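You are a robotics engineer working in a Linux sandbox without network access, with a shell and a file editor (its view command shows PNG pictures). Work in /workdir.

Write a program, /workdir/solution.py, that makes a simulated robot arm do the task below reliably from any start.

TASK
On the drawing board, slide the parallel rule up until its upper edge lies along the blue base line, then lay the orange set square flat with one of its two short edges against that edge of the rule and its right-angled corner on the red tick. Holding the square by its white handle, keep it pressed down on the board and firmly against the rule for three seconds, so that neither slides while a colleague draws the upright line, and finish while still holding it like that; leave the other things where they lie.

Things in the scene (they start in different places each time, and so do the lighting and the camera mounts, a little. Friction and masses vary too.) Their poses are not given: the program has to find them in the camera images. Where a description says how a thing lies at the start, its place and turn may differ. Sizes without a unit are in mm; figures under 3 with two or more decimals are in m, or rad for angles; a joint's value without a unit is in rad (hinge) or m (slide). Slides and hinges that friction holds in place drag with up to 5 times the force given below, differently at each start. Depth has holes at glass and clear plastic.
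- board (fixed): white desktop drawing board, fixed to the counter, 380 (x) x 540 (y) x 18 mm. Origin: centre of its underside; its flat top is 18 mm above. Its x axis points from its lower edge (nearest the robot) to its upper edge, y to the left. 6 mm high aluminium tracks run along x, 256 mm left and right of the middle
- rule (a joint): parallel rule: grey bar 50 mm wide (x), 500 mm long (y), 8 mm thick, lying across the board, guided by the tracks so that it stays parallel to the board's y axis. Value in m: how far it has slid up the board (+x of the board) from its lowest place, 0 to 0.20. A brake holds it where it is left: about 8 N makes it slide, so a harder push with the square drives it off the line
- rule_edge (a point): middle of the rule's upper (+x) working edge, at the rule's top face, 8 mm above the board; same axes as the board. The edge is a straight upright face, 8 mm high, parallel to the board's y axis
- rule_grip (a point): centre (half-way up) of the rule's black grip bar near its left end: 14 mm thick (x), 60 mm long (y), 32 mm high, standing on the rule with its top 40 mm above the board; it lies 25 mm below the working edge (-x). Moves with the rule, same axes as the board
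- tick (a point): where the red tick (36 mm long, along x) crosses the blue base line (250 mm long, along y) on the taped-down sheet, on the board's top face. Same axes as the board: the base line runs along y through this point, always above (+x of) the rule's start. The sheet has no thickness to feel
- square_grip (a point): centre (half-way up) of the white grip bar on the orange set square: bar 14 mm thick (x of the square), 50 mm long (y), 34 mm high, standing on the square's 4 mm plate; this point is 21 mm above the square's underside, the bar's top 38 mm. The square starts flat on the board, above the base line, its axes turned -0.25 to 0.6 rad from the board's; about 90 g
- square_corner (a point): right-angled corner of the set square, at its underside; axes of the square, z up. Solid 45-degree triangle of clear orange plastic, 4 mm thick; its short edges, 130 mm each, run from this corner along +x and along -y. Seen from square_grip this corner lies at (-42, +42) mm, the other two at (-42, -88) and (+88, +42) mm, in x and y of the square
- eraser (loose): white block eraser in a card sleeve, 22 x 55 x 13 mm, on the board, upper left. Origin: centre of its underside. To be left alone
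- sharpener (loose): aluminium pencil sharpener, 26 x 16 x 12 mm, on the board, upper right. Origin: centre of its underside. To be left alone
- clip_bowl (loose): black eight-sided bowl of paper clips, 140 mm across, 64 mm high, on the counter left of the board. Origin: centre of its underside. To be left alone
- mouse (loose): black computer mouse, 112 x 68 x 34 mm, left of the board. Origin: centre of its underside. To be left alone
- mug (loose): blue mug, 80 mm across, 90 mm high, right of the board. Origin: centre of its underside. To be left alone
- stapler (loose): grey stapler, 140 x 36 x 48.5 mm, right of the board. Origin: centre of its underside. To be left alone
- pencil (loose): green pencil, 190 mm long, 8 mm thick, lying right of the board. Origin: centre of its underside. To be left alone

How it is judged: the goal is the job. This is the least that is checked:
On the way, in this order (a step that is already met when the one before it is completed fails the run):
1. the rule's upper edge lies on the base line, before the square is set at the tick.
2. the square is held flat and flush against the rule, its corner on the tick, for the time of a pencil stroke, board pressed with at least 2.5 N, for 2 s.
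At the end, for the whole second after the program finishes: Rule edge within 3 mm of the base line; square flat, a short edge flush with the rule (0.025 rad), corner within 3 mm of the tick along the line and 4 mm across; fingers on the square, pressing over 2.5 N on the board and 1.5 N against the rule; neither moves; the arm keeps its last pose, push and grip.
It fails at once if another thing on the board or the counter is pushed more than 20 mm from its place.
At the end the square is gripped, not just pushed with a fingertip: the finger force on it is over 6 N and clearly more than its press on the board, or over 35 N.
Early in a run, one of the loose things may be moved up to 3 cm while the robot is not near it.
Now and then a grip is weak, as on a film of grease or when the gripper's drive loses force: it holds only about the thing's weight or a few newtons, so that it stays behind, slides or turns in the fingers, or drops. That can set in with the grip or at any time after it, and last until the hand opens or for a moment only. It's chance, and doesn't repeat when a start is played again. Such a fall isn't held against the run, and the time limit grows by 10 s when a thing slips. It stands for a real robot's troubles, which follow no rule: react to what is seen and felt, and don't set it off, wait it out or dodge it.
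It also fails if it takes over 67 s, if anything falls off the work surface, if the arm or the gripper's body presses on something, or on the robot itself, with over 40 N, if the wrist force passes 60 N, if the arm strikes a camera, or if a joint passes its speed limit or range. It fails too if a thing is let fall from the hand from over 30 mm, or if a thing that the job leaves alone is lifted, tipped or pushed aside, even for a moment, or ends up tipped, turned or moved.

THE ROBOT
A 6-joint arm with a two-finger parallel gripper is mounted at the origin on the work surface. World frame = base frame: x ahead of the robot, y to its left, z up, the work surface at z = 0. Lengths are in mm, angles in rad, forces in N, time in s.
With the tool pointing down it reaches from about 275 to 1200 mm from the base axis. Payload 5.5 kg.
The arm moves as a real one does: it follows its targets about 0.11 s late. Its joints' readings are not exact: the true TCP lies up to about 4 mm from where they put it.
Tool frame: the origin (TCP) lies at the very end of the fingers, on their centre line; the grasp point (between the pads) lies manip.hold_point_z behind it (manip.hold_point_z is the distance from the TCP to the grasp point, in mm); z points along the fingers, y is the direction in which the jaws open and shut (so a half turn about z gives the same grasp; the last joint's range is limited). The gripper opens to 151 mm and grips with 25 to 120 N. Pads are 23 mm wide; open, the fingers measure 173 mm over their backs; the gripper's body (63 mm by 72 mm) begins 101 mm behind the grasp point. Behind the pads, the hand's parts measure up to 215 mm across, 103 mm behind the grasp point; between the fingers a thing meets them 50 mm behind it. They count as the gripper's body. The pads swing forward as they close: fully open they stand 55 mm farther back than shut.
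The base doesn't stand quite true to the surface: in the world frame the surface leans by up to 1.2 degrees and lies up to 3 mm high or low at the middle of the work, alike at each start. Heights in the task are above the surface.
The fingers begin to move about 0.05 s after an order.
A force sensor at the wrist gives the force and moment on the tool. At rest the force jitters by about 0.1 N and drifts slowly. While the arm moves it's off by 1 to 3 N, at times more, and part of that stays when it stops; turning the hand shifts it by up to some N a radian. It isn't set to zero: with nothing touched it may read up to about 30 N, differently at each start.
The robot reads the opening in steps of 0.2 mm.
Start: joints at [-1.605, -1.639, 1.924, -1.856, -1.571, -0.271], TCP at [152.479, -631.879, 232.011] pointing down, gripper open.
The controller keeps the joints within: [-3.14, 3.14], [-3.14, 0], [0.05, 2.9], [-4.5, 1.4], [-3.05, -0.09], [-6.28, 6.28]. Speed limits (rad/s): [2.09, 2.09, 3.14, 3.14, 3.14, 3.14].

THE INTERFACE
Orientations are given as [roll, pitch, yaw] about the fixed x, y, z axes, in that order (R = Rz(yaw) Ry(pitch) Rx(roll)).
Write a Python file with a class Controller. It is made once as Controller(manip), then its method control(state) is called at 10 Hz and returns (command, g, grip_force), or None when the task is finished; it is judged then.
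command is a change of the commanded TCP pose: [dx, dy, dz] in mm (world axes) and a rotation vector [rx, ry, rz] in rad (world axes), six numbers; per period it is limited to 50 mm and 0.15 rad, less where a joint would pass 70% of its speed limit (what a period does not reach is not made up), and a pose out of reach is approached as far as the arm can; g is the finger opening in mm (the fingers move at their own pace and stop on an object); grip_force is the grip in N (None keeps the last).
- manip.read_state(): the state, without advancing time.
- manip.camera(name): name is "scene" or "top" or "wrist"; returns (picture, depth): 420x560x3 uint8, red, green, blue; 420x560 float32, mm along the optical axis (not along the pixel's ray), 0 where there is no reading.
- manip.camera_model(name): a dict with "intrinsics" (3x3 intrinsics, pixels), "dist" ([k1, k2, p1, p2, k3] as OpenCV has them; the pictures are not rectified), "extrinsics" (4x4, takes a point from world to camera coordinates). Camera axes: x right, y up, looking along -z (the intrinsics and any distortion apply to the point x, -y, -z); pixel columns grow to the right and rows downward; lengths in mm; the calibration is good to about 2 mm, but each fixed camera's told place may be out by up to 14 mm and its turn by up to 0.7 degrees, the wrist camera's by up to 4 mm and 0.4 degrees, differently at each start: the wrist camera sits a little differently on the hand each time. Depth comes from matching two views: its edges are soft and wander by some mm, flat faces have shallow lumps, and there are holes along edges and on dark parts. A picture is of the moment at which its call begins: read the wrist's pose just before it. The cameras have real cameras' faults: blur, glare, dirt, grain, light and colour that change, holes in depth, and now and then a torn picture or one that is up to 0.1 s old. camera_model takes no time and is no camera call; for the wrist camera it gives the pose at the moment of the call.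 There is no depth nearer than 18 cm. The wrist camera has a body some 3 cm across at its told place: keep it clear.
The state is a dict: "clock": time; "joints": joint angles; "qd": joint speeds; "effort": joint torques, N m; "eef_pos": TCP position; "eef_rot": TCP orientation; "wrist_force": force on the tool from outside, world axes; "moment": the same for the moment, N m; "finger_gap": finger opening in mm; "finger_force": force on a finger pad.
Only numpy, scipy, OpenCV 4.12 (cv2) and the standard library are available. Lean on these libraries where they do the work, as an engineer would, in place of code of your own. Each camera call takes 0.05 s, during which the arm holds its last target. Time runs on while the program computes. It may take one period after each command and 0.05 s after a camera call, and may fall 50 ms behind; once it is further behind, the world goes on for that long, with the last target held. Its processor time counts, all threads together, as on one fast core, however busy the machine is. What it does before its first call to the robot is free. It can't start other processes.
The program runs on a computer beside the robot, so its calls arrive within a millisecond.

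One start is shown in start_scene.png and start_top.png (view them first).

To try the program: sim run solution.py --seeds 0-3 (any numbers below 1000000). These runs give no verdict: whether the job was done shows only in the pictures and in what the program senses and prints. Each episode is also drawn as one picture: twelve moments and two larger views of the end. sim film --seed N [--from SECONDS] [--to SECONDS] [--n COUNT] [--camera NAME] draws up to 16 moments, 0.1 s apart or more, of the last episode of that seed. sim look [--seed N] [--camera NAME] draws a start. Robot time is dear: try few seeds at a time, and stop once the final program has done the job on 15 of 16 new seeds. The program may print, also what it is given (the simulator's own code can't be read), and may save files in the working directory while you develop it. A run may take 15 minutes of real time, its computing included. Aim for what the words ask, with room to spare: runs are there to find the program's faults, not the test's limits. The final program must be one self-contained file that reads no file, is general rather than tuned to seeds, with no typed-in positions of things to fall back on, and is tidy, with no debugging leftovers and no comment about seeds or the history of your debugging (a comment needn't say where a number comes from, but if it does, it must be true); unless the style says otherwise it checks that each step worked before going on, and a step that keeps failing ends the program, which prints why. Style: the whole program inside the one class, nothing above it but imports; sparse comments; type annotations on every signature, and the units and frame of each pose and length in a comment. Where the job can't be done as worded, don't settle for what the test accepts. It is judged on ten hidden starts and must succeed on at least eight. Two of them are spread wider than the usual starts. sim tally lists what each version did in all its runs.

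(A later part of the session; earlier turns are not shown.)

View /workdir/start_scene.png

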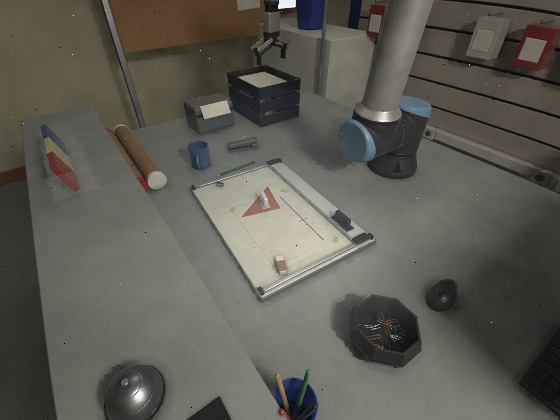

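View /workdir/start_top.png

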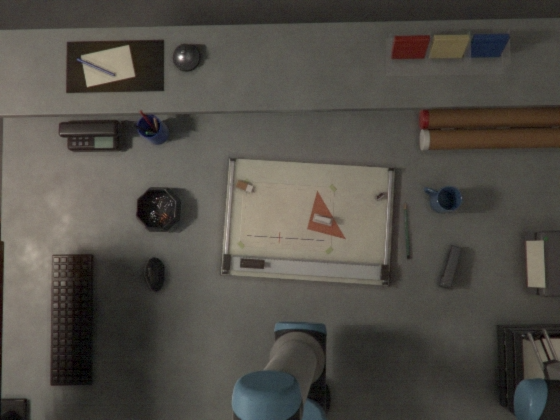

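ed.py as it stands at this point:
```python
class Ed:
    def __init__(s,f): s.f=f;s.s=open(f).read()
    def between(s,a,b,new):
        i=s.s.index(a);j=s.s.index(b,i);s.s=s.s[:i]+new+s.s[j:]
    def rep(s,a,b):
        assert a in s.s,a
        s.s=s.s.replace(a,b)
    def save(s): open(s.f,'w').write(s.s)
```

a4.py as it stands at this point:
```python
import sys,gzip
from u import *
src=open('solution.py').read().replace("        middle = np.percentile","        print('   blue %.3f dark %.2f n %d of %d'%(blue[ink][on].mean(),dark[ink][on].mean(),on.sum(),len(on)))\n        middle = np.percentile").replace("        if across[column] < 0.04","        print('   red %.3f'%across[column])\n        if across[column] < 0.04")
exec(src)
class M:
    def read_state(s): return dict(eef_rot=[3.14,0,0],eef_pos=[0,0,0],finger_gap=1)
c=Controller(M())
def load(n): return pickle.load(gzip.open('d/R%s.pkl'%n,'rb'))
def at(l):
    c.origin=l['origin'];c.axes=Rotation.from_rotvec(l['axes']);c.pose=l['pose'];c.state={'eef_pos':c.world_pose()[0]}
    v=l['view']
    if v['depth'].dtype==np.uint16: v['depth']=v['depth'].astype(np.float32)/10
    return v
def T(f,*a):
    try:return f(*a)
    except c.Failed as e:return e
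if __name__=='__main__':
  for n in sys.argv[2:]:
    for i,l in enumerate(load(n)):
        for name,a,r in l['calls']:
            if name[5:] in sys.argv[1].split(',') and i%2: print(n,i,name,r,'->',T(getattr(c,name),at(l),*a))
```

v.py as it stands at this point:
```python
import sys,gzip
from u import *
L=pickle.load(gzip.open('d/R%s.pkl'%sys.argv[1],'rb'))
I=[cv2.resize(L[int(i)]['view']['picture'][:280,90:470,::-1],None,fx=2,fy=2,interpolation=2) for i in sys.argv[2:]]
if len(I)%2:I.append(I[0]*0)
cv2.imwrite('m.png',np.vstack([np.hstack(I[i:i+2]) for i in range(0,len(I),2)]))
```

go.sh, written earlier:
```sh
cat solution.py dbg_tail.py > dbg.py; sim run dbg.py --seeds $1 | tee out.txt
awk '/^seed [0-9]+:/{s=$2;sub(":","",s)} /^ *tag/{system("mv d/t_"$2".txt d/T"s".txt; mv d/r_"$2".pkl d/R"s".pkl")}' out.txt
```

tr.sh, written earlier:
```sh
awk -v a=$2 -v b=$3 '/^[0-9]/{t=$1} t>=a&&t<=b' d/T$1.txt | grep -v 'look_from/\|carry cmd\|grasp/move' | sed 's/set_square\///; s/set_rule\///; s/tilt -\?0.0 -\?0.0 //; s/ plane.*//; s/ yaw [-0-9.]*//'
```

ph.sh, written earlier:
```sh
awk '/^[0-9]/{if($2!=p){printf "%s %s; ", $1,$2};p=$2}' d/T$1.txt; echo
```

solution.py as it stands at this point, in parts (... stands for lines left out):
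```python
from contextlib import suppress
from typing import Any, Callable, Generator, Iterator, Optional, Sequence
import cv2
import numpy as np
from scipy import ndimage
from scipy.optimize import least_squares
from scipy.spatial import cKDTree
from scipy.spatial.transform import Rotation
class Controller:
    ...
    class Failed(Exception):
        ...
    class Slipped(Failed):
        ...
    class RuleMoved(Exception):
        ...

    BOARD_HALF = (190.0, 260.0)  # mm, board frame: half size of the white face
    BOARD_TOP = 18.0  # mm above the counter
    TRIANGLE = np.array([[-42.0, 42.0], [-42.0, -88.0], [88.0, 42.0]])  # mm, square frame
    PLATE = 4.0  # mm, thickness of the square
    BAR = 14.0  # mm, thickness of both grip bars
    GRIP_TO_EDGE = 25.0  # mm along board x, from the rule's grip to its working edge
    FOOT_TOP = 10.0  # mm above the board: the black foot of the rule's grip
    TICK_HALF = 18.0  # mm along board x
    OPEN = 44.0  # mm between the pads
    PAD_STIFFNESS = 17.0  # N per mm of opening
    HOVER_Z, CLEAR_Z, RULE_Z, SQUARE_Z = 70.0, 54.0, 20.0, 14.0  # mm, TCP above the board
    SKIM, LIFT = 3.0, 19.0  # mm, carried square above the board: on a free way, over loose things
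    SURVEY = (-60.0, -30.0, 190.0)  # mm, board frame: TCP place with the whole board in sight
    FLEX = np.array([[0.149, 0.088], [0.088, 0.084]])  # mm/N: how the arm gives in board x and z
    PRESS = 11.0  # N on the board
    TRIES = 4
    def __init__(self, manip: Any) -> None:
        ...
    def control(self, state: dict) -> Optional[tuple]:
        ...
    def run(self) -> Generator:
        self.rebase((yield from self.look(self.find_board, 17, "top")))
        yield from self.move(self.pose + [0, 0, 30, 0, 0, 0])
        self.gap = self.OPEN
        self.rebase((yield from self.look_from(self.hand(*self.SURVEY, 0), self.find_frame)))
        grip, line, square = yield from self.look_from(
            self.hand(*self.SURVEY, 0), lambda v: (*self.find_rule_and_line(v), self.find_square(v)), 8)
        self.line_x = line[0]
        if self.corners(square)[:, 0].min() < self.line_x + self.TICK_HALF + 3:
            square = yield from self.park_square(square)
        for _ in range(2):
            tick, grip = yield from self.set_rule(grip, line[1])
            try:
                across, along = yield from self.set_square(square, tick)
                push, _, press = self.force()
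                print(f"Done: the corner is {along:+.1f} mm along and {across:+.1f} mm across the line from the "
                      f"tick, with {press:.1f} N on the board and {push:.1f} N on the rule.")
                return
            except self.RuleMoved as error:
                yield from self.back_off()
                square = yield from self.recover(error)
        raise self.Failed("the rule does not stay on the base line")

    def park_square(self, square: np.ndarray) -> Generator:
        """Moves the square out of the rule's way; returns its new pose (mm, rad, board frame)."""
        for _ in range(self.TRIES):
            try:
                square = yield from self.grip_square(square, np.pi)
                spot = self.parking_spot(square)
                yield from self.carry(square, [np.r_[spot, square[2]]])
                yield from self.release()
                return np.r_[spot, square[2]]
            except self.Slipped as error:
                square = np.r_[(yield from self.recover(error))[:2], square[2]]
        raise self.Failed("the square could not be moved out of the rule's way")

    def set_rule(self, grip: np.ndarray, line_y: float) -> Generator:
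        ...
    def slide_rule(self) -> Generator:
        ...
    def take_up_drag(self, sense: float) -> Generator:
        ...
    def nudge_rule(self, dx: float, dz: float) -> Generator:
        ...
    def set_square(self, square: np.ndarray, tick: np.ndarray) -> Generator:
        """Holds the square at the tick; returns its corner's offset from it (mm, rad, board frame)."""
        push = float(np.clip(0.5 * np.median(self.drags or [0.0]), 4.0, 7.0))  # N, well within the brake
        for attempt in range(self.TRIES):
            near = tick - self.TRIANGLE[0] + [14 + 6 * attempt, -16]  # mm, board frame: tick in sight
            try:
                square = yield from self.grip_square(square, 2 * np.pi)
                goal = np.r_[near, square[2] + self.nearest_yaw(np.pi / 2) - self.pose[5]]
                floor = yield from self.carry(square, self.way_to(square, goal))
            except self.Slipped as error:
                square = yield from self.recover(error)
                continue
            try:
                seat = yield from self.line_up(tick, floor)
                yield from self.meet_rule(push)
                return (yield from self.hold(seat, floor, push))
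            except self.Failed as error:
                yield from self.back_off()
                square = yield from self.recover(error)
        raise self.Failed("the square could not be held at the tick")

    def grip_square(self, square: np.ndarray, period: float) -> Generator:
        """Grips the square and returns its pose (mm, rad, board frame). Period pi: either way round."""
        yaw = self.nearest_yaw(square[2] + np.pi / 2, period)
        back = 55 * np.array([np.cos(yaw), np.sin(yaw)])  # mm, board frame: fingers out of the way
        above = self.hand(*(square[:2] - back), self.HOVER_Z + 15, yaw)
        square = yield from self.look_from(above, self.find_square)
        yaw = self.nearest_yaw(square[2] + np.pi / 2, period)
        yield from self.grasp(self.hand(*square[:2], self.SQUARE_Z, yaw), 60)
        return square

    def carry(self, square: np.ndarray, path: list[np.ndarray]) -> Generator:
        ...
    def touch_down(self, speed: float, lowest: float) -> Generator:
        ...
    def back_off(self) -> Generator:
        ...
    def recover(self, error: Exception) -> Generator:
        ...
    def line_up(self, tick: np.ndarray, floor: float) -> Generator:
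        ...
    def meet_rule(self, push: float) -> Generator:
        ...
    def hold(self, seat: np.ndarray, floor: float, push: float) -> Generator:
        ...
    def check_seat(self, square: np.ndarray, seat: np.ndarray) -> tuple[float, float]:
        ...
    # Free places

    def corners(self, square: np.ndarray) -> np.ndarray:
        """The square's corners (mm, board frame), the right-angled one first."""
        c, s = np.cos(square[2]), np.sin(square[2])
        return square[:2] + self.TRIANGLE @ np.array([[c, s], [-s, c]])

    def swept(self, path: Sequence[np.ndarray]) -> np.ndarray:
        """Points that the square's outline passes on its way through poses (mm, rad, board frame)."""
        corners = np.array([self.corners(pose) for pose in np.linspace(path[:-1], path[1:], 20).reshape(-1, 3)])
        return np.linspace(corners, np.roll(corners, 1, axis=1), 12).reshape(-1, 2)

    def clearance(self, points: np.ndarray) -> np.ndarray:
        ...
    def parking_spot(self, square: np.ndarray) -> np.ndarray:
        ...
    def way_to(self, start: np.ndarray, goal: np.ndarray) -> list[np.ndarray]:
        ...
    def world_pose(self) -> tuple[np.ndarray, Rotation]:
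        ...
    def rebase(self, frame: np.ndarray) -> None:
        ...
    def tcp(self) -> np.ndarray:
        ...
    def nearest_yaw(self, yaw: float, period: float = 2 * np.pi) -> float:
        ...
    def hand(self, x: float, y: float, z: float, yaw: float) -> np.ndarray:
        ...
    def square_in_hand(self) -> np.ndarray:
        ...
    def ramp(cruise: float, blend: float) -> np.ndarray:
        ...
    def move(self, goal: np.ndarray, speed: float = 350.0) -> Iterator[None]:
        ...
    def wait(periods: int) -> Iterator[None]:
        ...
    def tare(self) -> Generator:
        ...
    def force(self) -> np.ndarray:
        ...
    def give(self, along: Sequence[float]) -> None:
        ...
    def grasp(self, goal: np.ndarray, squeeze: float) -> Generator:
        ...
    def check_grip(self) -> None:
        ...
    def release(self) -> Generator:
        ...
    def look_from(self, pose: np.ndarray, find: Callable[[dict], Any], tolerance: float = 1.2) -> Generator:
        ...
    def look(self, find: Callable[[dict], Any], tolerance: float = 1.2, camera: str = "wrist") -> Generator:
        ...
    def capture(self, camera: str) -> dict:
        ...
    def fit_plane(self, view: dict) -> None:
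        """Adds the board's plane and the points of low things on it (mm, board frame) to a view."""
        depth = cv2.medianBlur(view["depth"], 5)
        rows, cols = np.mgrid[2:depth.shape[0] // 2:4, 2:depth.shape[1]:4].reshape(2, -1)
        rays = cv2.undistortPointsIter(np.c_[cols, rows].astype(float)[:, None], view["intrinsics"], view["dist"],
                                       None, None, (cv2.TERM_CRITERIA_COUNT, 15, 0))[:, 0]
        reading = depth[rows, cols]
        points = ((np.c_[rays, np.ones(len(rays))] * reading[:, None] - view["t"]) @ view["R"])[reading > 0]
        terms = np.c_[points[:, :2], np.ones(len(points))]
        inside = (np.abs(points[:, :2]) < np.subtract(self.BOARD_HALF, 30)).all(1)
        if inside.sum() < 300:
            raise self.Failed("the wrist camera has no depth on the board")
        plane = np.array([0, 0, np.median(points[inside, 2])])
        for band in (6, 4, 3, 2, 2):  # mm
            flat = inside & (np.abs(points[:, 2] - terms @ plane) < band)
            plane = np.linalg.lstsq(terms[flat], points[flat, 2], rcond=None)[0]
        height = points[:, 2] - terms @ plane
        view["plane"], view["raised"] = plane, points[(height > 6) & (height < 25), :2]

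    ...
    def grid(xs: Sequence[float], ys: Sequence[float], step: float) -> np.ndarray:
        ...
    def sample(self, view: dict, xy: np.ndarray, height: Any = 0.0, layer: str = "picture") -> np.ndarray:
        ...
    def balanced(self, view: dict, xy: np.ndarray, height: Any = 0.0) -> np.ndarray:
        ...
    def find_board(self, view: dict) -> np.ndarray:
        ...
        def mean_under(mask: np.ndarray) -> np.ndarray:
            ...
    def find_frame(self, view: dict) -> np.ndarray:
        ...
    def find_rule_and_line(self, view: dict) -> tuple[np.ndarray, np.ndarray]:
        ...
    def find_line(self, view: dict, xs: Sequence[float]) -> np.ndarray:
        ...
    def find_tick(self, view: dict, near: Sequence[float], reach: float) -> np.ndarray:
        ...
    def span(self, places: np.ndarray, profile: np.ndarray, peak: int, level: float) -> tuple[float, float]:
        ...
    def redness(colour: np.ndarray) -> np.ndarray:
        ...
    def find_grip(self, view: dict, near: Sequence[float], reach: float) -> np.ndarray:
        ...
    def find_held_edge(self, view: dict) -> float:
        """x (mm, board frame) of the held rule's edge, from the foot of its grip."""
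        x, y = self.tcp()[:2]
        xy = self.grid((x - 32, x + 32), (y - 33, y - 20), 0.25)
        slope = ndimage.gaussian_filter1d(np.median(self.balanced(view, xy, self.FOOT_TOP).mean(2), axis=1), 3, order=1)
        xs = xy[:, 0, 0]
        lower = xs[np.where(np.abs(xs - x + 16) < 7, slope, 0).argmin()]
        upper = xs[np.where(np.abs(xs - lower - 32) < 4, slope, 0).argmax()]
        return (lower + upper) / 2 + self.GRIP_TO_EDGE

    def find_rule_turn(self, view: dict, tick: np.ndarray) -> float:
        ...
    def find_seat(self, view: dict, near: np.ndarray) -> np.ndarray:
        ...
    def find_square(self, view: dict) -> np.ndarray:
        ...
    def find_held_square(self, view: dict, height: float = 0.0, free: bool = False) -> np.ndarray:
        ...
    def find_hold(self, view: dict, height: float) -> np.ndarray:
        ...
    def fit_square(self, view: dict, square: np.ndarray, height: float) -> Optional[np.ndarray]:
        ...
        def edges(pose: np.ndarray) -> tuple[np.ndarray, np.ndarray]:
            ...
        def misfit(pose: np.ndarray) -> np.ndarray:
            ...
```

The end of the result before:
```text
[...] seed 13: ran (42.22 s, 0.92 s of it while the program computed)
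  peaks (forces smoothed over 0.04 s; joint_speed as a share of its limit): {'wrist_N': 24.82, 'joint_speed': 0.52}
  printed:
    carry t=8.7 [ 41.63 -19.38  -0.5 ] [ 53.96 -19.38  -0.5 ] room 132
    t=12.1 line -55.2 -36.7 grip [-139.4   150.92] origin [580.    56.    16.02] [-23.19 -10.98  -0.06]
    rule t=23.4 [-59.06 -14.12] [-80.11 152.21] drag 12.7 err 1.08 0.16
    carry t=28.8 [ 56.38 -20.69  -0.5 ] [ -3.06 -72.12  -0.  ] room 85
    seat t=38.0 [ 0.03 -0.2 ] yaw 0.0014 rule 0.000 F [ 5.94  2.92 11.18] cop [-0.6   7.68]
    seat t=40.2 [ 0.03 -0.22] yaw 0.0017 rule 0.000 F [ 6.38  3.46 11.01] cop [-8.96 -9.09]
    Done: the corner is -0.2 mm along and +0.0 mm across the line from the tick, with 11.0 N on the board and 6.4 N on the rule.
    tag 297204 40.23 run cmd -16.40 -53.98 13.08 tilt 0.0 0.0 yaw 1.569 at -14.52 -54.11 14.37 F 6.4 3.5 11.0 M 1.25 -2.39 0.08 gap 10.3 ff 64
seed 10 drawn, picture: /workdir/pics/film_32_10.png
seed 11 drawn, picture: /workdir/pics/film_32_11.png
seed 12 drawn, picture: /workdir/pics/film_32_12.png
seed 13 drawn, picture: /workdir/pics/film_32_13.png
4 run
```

```bash
cd /workdir; python3 - <<'E'
from ed import Ed
e=Ed('solution.py')
e.rep('''        if self.corners(square)[:, 0].min() < self.line_x + self.TICK_HALF + 3:
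''','''        if self.in_the_way(square):
''')
e.rep('''            try:
                square = yield from self.grip_square(square, np.pi)
''','''            square = yield from self.sight_square(square, np.pi)
            if not self.in_the_way(square):
                return square
            try:
                yield from self.grasp(self.square_grip(square, np.pi), 60)
''')
e.rep('''            try:
                square = yield from self.grip_square(square, 2 * np.pi)
''','''            square = yield from self.sight_square(square, 2 * np.pi)
            try:
                yield from self.grasp(self.square_grip(square, 2 * np.pi), 60)
''')
e.between('    def grip_square','    def carry','''    def square_grip(self, square: np.ndarray, period: float) -> np.ndarray:
        """Hand pose on the square's handle (mm, rad, board frame). Period pi: either way round."""
        return self.hand(*square[:2], self.SQUARE_Z, self.nearest_yaw(square[2] + np.pi / 2, period))

    def sight_square(self, square: np.ndarray, period: float) -> Generator:
        """Returns the square's pose (mm, rad, board frame) as seen from just above its handle."""
        grip = self.square_grip(square, period)
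        back = 55 * np.array([np.cos(grip[5]), np.sin(grip[5])])  # mm, board frame: fingers out of the way
        return (yield from self.look_from(np.r_[grip[:2] - back, self.HOVER_Z + 15, grip[3:]], self.find_square))

''')
e.rep('''    def swept(''','''    def in_the_way(self, square: np.ndarray) -> bool:
        """Whether a square pose (mm, rad, board frame) would block the rule or hide the tick."""
        return self.corners(square)[:, 0].min() < self.line_x + self.TICK_HALF + 3

    def swept(''')
e.between('        inside = (np.abs(points','        height = points[:, 2] - terms','''        beyond = (np.abs(points[:, :2]) - self.BOARD_HALF).max(1)
        middle = points[beyond < -30, 2]
        plane = np.array([0, 0, np.median(middle) if len(middle) > 1000 else 0.0])
        for band in (6, 4, 3, 2, 2):  # mm
            flat = (beyond < 20) & (np.abs(points[:, 2] - terms @ plane) < band)
            if flat.sum() < 200:
                raise self.Failed("the wrist camera has no depth on the board")
            plane = np.linalg.lstsq(terms[flat], points[flat, 2], rcond=None)[0]
''')
e.rep('''    FOOT_TOP = 10.0  # mm above the board: the black foot of the rule's grip''','''    FOOT_TOP, FOOT_WIDTH = 10.0, 32.0  # mm above the board and along its x: black foot of the rule's grip''')
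e.rep('xs - x + 16)','xs - x + self.FOOT_WIDTH / 2)');e.rep('xs - lower - 32)','xs - lower - self.FOOT_WIDTH)')
e.rep('''        slope = ndimage.gaussian_filter1d(np.median(self.balanced(view, xy, self.FOOT_TOP).mean(2), axis=1), 3, order=1)
''','''        light = np.median(self.balanced(view, xy, self.FOOT_TOP).mean(2), axis=1)
        slope = ndimage.gaussian_filter1d(light, 3, order=1)
''')
e.save()
E
python3 -c "
from a4 import *
for n in (0,1,6,8,10,11,12,13):
  d=[]
  for l in load(n)[2:]:
    v=at(l);p=v['plane'].copy();c.fit_plane(v);q=v['plane']-p;d.append([q[0]*1e3,q[1]*1e3,q@[*l['pose'][:2],1]])
  print(n,np.abs(d).max(0))
"; grep '#' d/T10.txt | grep 'tick\|edge\|find_line'; python3 v.py 10 $(grep '#' d/T10.txt | grep 'tick\|edge' | awk '{print substr($1,2)}' | tail -5| sed -n '1p;3p;5p') -1
```

View /workdir/m.png

```text
0 [1.474 0.581 0.106]
1 [1.182 0.264 0.141]
6 [1.215 0.642 0.108]
8 [0.77  0.385 0.072]
10 [0.838 0.55  0.091]
  #2 find_line [-40.984  43.5     0.015] plane [  8.96 -14.58  -0.61]
  #3 find_line [-41.013  44.      0.015] plane [  9.38 -14.65  -0.64]
  #4 find_line [-40.368  43.5     0.001] plane [-0.22 -0.15 -0.07]
  #5 find_line [-40.391  43.5     0.   ] plane [ 0.04  0.03 -0.06]
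  #8 find_held_edge -103.206 plane [ 4.52 -6.47 -0.73]
  #9 find_held_edge -103.158 plane [ 4.26 -6.29 -0.76]
  #10 find_line [-36.19  74.5    0.  ] plane [ 4.14 -6.39 -0.74]
  #11 find_line [-36.192  74.5     0.001] plane [ 4.42 -5.91 -0.76]
  #12 find_held_edge -44.788 plane [ 6.22 -6.45 -0.76]
  #13 find_held_edge -44.771 plane [ 6.12 -6.35 -0.77]
  #14 find_line [-35.283  80.      0.001] plane [ 6.22 -6.16 -0.77]
  #15 find_line [-35.282  80.      0.001] plane [ 6.22 -6.09 -0.77]
  #16 find_held_edge -35.221 plane [ 6.31 -6.23 -0.83]
  #17 find_held_edge -35.279 plane [ 6.19 -6.36 -0.81]
  #18 find_tick [-35.349  62.982 -35.447] plane [ 5.45 -5.87 -0.64]
  #19 find_tick [-35.352  62.984 -35.538] plane [ 5.4  -6.02 -0.63]
  #26 find_tick [-40.916  59.509 -42.381] plane [-3.88 -4.25 -1.71]
  #27 find_tick [-40.692  59.509 -42.311] plane [-3.78 -4.18 -1.69]
Traceback (most recent call last):
  File "<string>", line 6, in <module>
    v=at(l);p=v['plane'].copy();c.fit_plane(v);q=v['plane']-p;d.append([q[0]*1e3,q[1]*1e3,q@[*l['pose'][:2],1]])
                                ~~~~~~~~~~~^^^
  File "<string>", line 516, in fit_plane
a4.Controller.Failed: the wrist camera has no depth on the board
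```

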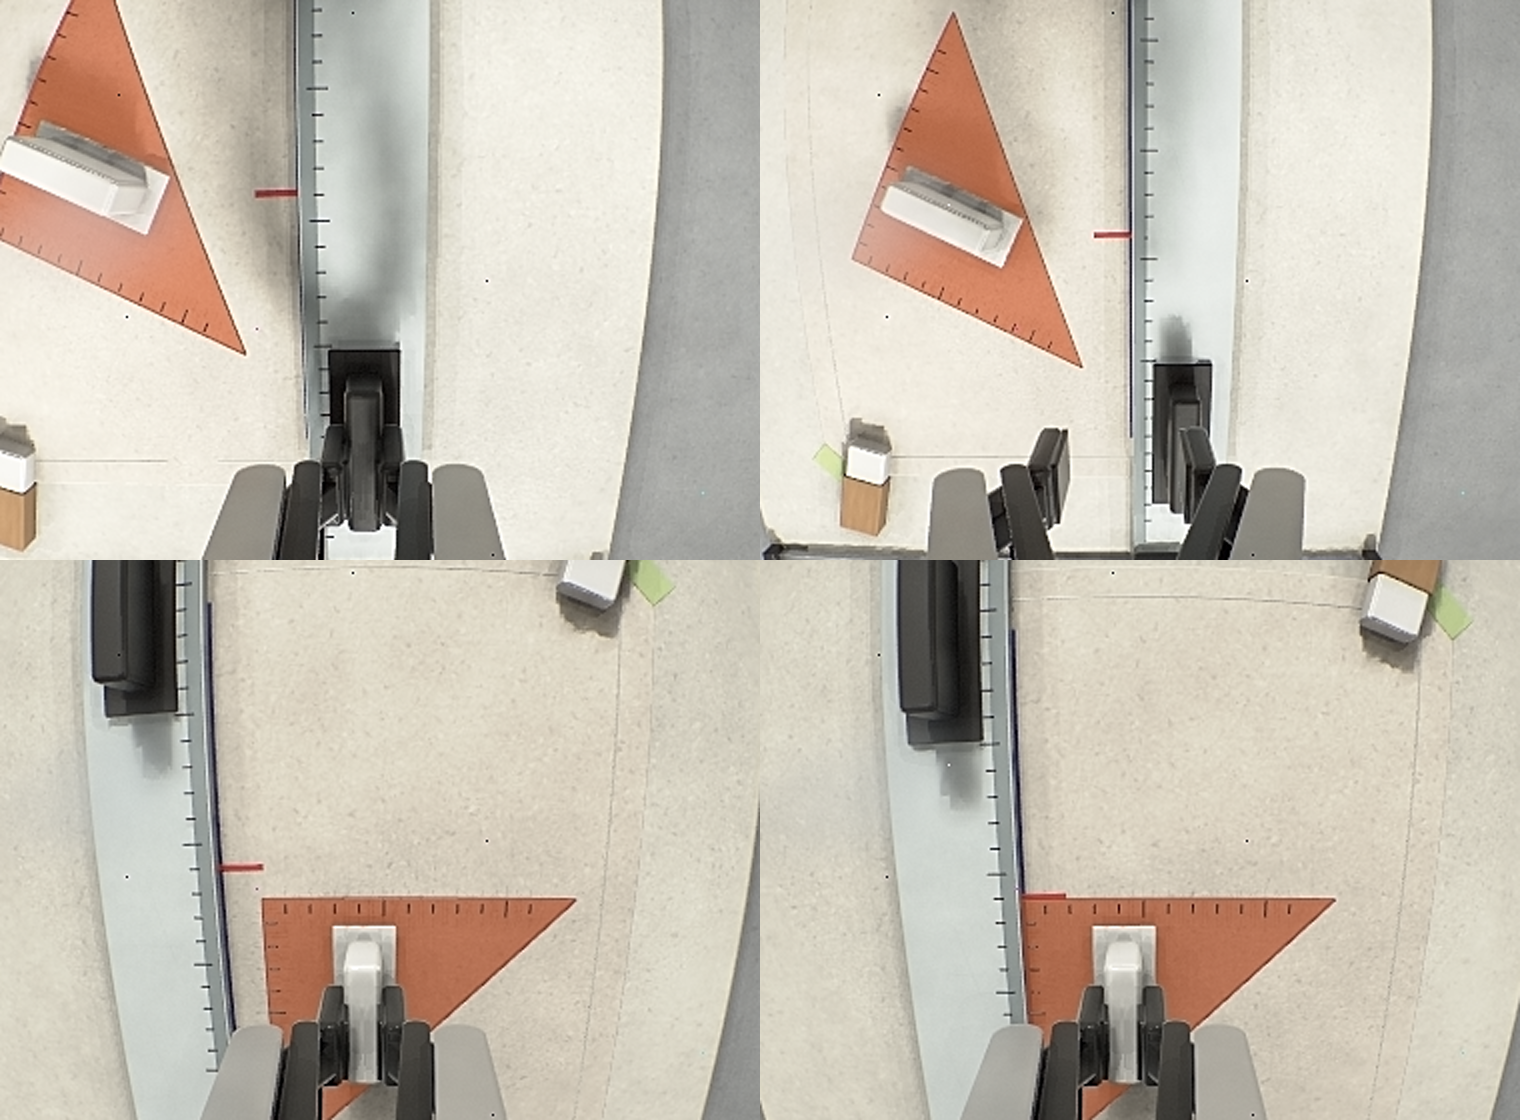

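```bash
cd /workdir; python3 -c "
from a4 import *
for n in (11,12,13):
  d=[];L=load(n);print([(l['cam'],l['calls'][0][2]) for l in L[:3]])
  for l in L:
    if l['cam']=='top':continue
    v=at(l);p=v['plane'].copy();c.fit_plane(v);q=v['plane']-p;d.append([q[0]*1e3,q[1]*1e3,q@[*l['pose'][:2],1]])
  print(n,np.abs(d).max(0))
" && md5sum solution.py && sim run solution.py --seeds 100-107
```

```text
[('top', array([564. ,  48. ,  18. ,   0. ,   0. ,  -0.1])), ('top', array([588.  ,  32.  ,  18.  ,   0.  ,   0.  ,  -0.25])), ('top', array([564. ,  40. ,  18. ,   0. ,   0. ,  -0.1]))]
11 [0.935 0.537 0.07 ]
[('top', array([676. , 120. ,  18. ,   0. ,   0. ,  -0.1])), ('top', array([676. , 120. ,  18. ,   0. ,   0. ,  -0.1])), ('wrist', array([-135.016,  148.236]))]
12 [0.969 0.741 0.071]
[('top', array([580.  ,  56.  ,  18.  ,   0.  ,   0.  ,  -0.05])), ('top', array([580.  ,  56.  ,  18.  ,   0.  ,   0.  ,  -0.05])), ('wrist', array([-138.069,  152.837]))]
13 [1.194 0.528 0.121]
99700fab52ae74e9cb3d93a1d01809ee  solution.py
seed 100: ran (41.27 s, 0.27 s of it while the program computed)
  peaks (forces smoothed over 0.04 s; joint_speed as a share of its limit): {'wrist_N': 17.8, 'joint_speed': 0.43}
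  printed:
    Done: the corner is -0.2 mm along and -0.1 mm across the line from the tick, with 11.0 N on the board and 5.9 N on the rule.
seed 101: ran (37.96 s, 0.26 s of it while the program computed)
  peaks (forces smoothed over 0.04 s; joint_speed as a share of its limit): {'wrist_N': 18.48, 'joint_speed': 0.53}
  printed:
    Trying again: the grip is lost or weak
    Done: the corner is -0.2 mm along and -0.1 mm across the line from the tick, with 11.0 N on the board and 6.0 N on the rule.
seed 102: ran (36.98 s, 0.28 s of it while the program computed)
  peaks (forces smoothed over 0.04 s; joint_speed as a share of its limit): {'wrist_N': 19.88, 'joint_speed': 0.53}
  printed:
    Done: the corner is -0.1 mm along and -0.6 mm across the line from the tick, with 11.1 N on the board and 6.1 N on the rule.
seed 103: ran (33.48 s, 0.28 s of it while the program computed)
  peaks (forces smoothed over 0.04 s; joint_speed as a share of its limit): {'wrist_N': 22.19, 'joint_speed': 0.51}
  printed:
    Done: the corner is -0.2 mm along and -0.4 mm across the line from the tick, with 11.1 N on the board and 5.9 N on the rule.
seed 104: ran (33.97 s, 0.27 s of it while the program computed)
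  peaks (forces smoothed over 0.04 s; joint_speed as a share of its limit): {'wrist_N': 21.26, 'joint_speed': 0.53}
  printed:
    Done: the corner is -0.2 mm along and -0.6 mm across the line from the tick, with 10.9 N on the board and 6.3 N on the rule.
seed 105: ran (33.67 s, 0.27 s of it while the program computed)
  peaks (forces smoothed over 0.04 s; joint_speed as a share of its limit): {'wrist_N': 23.51, 'joint_speed': 0.52}
  printed:
    Done: the corner is -0.3 mm along and -0.4 mm across the line from the tick, with 11.0 N on the board and 6.3 N on the rule.
seed 106: ran (32.98 s, 0.28 s of it while the program computed)
  peaks (forces smoothed over 0.04 s; joint_speed as a share of its limit): {'wrist_N': 26.25, 'joint_speed': 0.55}
  printed:
    Done: the corner is -0.2 mm along and -0.3 mm across the line from the tick, with 11.0 N on the board and 6.3 N on the rule.
seed 107: ran (33.77 s, 0.27 s of it while the program computed)
  peaks (forces smoothed over 0.04 s; joint_speed as a share of its limit): {'wrist_N': 18.07, 'joint_speed': 0.55}
  printed:
    Done: the corner is -0.2 mm along and +0.1 mm across the line from the tick, with 11.0 N on the board and 6.1 N on the rule.
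seed 100 drawn, picture: /workdir/pics/film_40_100.png
seed 101 drawn, picture: /workdir/pics/film_40_101.png
seed 102 drawn, picture: /workdir/pics/film_40_102.png
seed 103 drawn, picture: /workdir/pics/film_40_103.png
seed 104 drawn, picture: /workdir/pics/film_40_104.png
seed 105 drawn, picture: /workdir/pics/film_40_105.png
seed 106 drawn, picture: /workdir/pics/film_40_106.png
seed 107 drawn, picture: /workdir/pics/film_40_107.png
8 run
```

```bash
cd /workdir; sim run solution.py --seeds 108-115 | grep -v drawn; python3 -c "
import cv2,glob,numpy as np
W=[];T=[]
for s in range(100,116):
    im=cv2.imread(sorted(glob.glob('pics/film_*_%d.png'%s))[-1])
    w=cv2.resize(im[800:980,210:410],None,fx=2.2,fy=2.2,interpolation=2);t=im[760:1040,690:1130].copy()
    for a in (w,t):cv2.putText(a,str(s),(5,25),0,.8,(0,0,255),2)
    W.append(w);T.append(t)
for n,R in (('m.png',W),('m2.png',T)):cv2.imwrite(n,np.vstack([np.hstack(R[i:i+4]) for i in range(0,16,4)]))
"
```

View /workdir/m.png

View /workdir/m2.png

```text
seed 108: ran (45.47 s, 0.27 s of it while the program computed)
  peaks (forces smoothed over 0.04 s; joint_speed as a share of its limit): {'wrist_N': 18.26, 'joint_speed': 0.42}
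  printed:
    Trying again: the grip is lost or weak
    Done: the corner is -0.2 mm along and +0.1 mm across the line from the tick, with 11.0 N on the board and 6.1 N on the rule.
seed 109: ran (34.77 s, 0.27 s of it while the program computed)
  peaks (forces smoothed over 0.04 s; joint_speed as a share of its limit): {'wrist_N': 25.79, 'joint_speed': 0.56}
  printed:
    Done: the corner is -0.2 mm along and -0.6 mm across the line from the tick, with 11.0 N on the board and 6.2 N on the rule.
seed 110: ran (33.46 s, 0.26 s of it while the program computed)
  peaks (forces smoothed over 0.04 s; joint_speed as a share of its limit): {'wrist_N': 21.99, 'joint_speed': 0.55}
  printed:
    Done: the corner is -0.2 mm along and -0.5 mm across the line from the tick, with 11.3 N on the board and 6.1 N on the rule.
seed 111: ran (33.06 s, 0.26 s of it while the program computed)
  peaks (forces smoothed over 0.04 s; joint_speed as a share of its limit): {'wrist_N': 19.65, 'joint_speed': 0.56}
  printed:
    Done: the corner is -0.3 mm along and -0.6 mm across the line from the tick, with 11.1 N on the board and 6.2 N on the rule.
seed 112: ran (42.17 s, 0.27 s of it while the program computed)
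  peaks (forces smoothed over 0.04 s; joint_speed as a share of its limit): {'wrist_N': 21.43, 'joint_speed': 0.49}
  printed:
    Done: the corner is -0.1 mm along and +0.1 mm across the line from the tick, with 10.9 N on the board and 6.5 N on the rule.
seed 113: ran (43.96 s, 0.26 s of it while the program computed)
  peaks (forces smoothed over 0.04 s; joint_speed as a share of its limit): {'wrist_N': 19.61, 'joint_speed': 0.55}
  printed:
    Done: the corner is -0.2 mm along and -0.4 mm across the line from the tick, with 10.9 N on the board and 6.5 N on the rule.
seed 114: ran (41.08 s, 0.28 s of it while the program computed)
  peaks (forces smoothed over 0.04 s; joint_speed as a share of its limit): {'wrist_N': 25.25, 'joint_speed': 0.55}
  printed:
    Done: the corner is -0.1 mm along and +0.1 mm across the line from the tick, with 10.9 N on the board and 6.2 N on the rule.
seed 115: ran (57.48 s, 0.28 s of it while the program computed)
  peaks (forces smoothed over 0.04 s; joint_speed as a share of its limit): {'wrist_N': 17.94, 'joint_speed': 0.54}
  printed:
    Trying again: the grip is lost or weak
    Trying again: the grip is lost or weak
    Done: the corner is -0.2 mm along and -0.3 mm across the line from the tick, with 10.9 N on the board and 6.4 N on the rule.
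8 run
```

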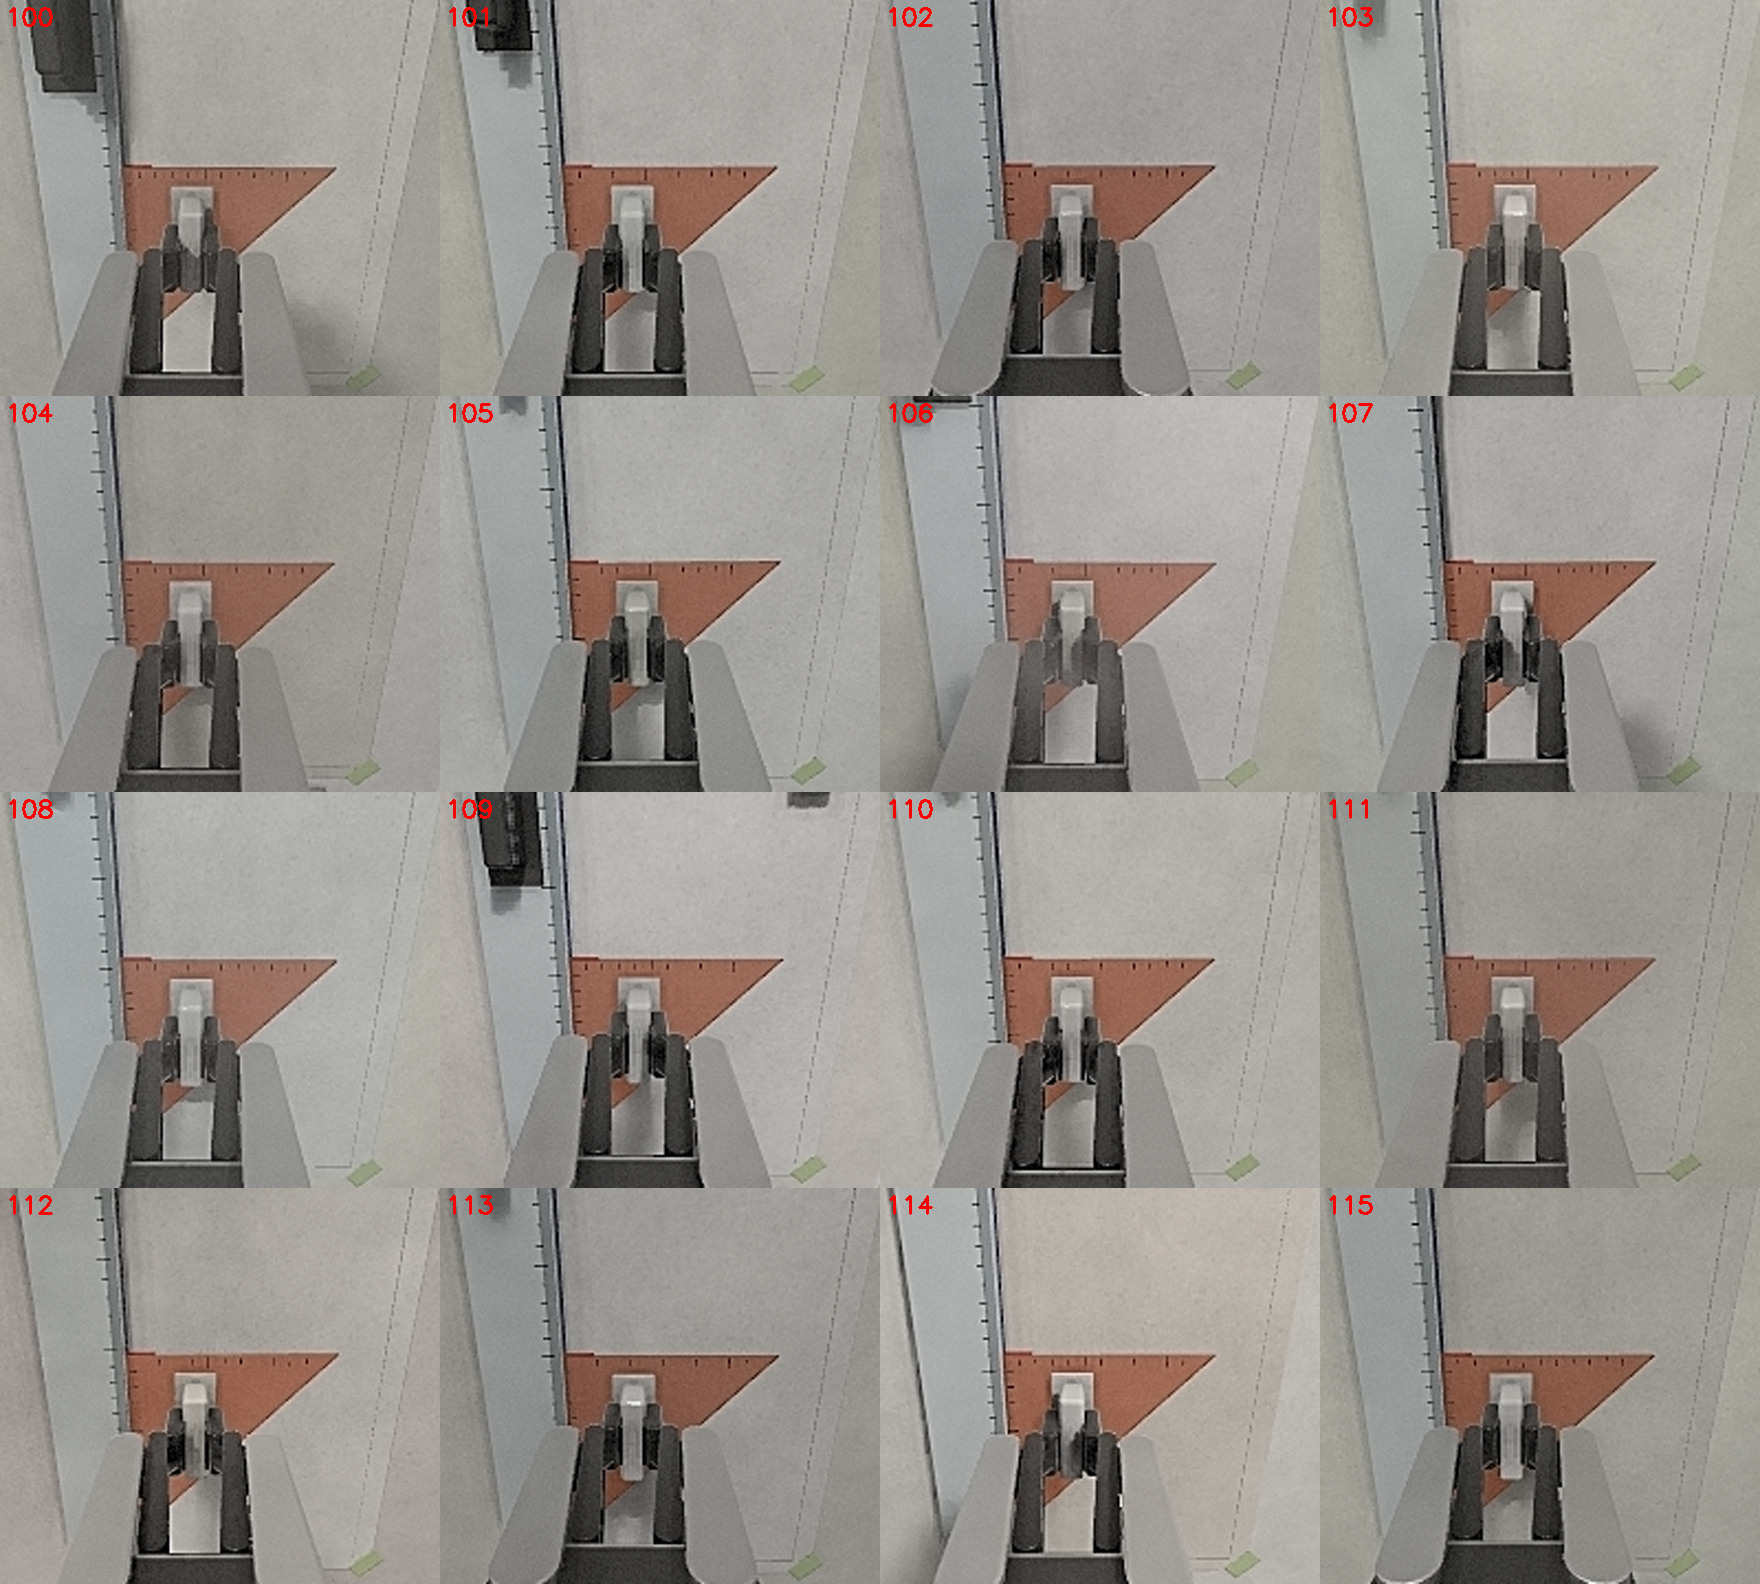

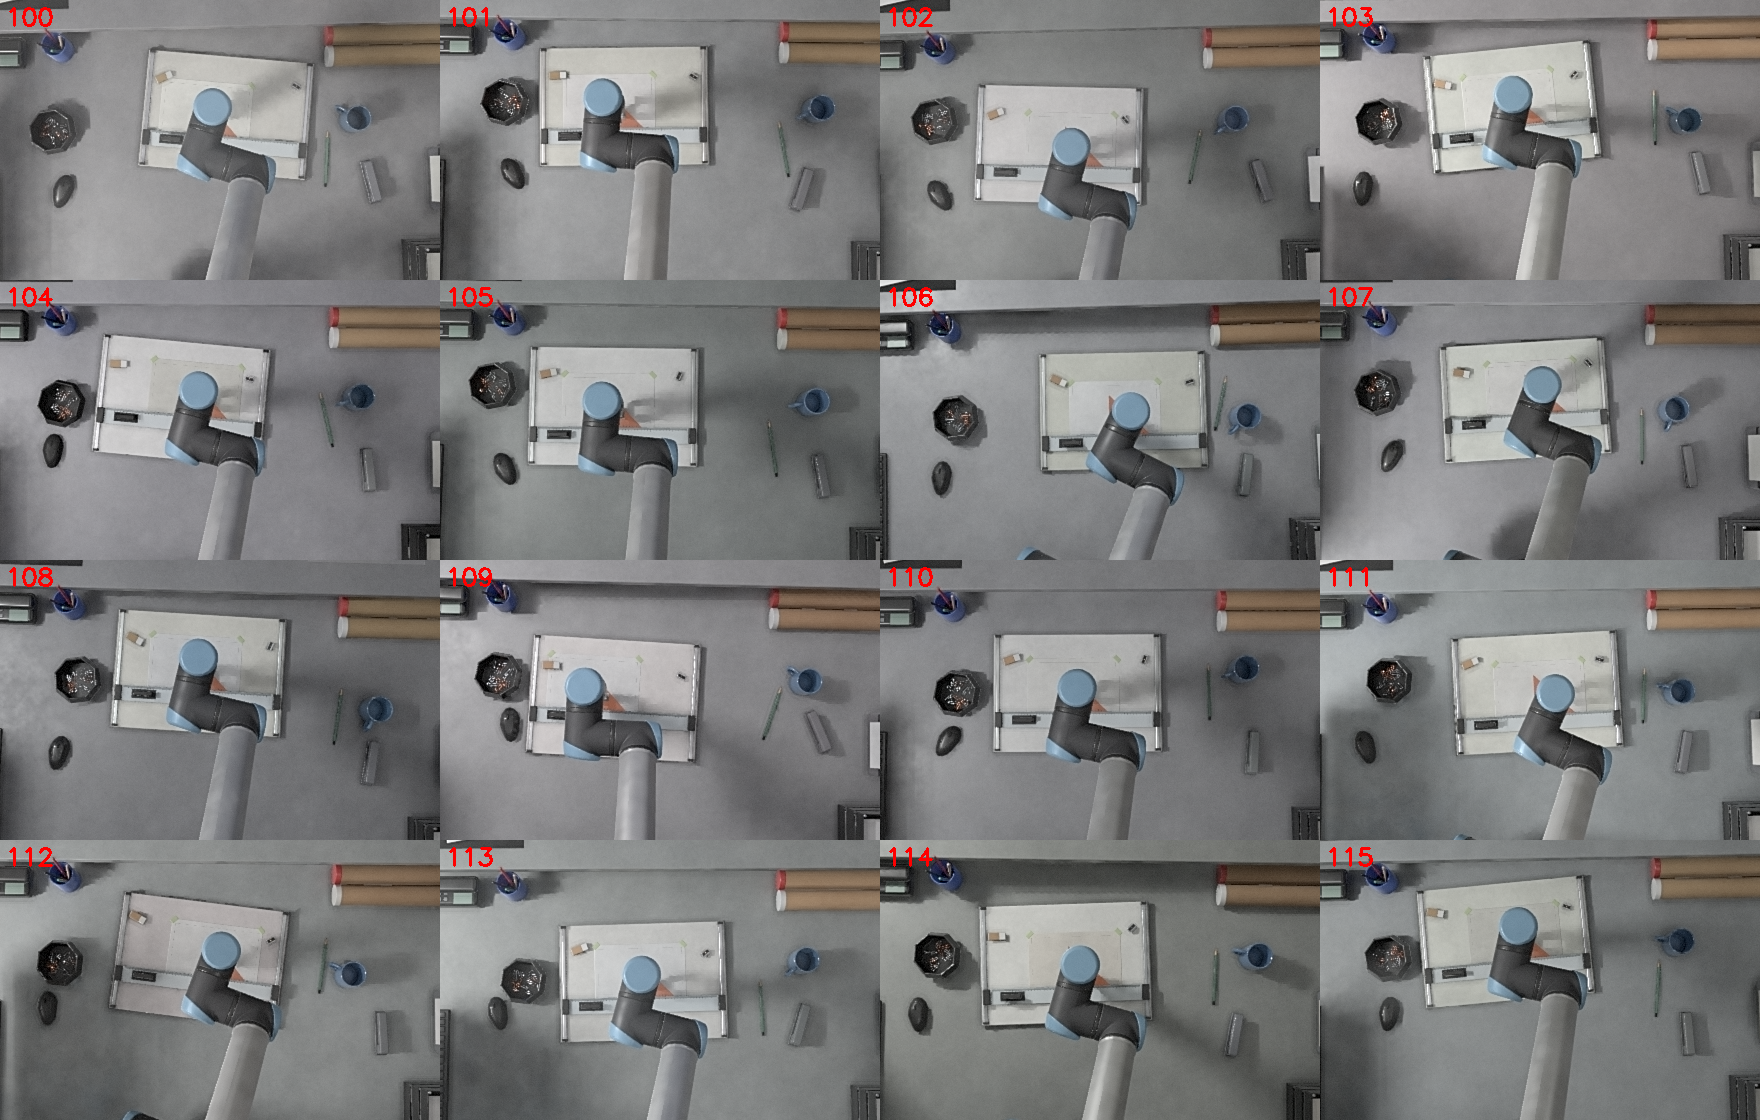

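```bash
cd /workdir; md5sum solution.py; sim tally; python3 -c "
import ast
t=ast.parse(open('solution.py').read())
print({type(n).__name__ for n in t.body},[f.name for f in ast.walk(t) if isinstance(f,ast.FunctionDef) and (f.returns is None or any(a.annotation is None and a.arg!='self' for a in f.args.args))])"; grep -n 'open(\|seed\|pickle' solution.py; rm -rf d __pycache__ a[1-4].py p[0-3].py base.py dbg.py dbg_tail.py ed.py fin.py ob.py u.py v.py go.sh tr.sh ph.sh out.txt m.png m2.png; ls
```

```text
99700fab52ae74e9cb3d93a1d01809ee  solution.py
version 1, p0.py: 1 runs, on seeds 0; peak wrist force 0 N, highest fall 0 mm, largest shift of a thing to be left alone 0 mm
version 2, p1.py: 3 runs, on seeds 0-2; peak wrist force 2 N, highest fall 0 mm, largest shift of a thing to be left alone 0 mm
version 3, dbg.py: 1 runs, on seeds 2; peak wrist force 25 N, highest fall 0 mm, largest shift of a thing to be left alone 0 mm
version 4, dbg.py: 1 runs, on seeds 2; peak wrist force 22 N, highest fall 0 mm, largest shift of a thing to be left alone 0 mm
version 5, dbg.py: 3 runs, on seeds 0-1,3; peak wrist force 15 N, highest fall 0 mm, largest shift of a thing to be left alone 0 mm
version 6, p2.py: 6 runs, on seeds 3-8; peak wrist force 0 N, highest fall 0 mm, largest shift of a thing to be left alone 0 mm
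version 7, dbg.py: 3 runs, on seeds 0-1,3; peak wrist force 25 N, highest fall 0 mm, largest shift of a thing to be left alone 0 mm
version 8, dbg.py: 4 runs, on seeds 0,4-6; peak wrist force 24 N, highest fall 0 mm, largest shift of a thing to be left alone 0 mm
version 9, dbg.py: 5 runs, on seeds 0,6-9; peak wrist force 26 N, highest fall 0 mm, largest shift of a thing to be left alone 0 mm
version 10, p3.py: 1 runs, on seeds 2; peak wrist force 21 N, highest fall 1 mm, largest shift of a thing to be left alone 0 mm
version 11, dbg.py: 4 runs, on seeds 10-13; peak wrist force 25 N, highest fall 0 mm, largest shift of a thing to be left alone 0 mm
version 12, solution.py as it stands: 16 runs, on seeds 100-115; peak wrist force 26 N, highest fall 0 mm, largest shift of a thing to be left alone 0 mm
{'ImportFrom', 'ClassDef', 'Import'} []
pics
solution.py
start_scene.png
start_top.png
```

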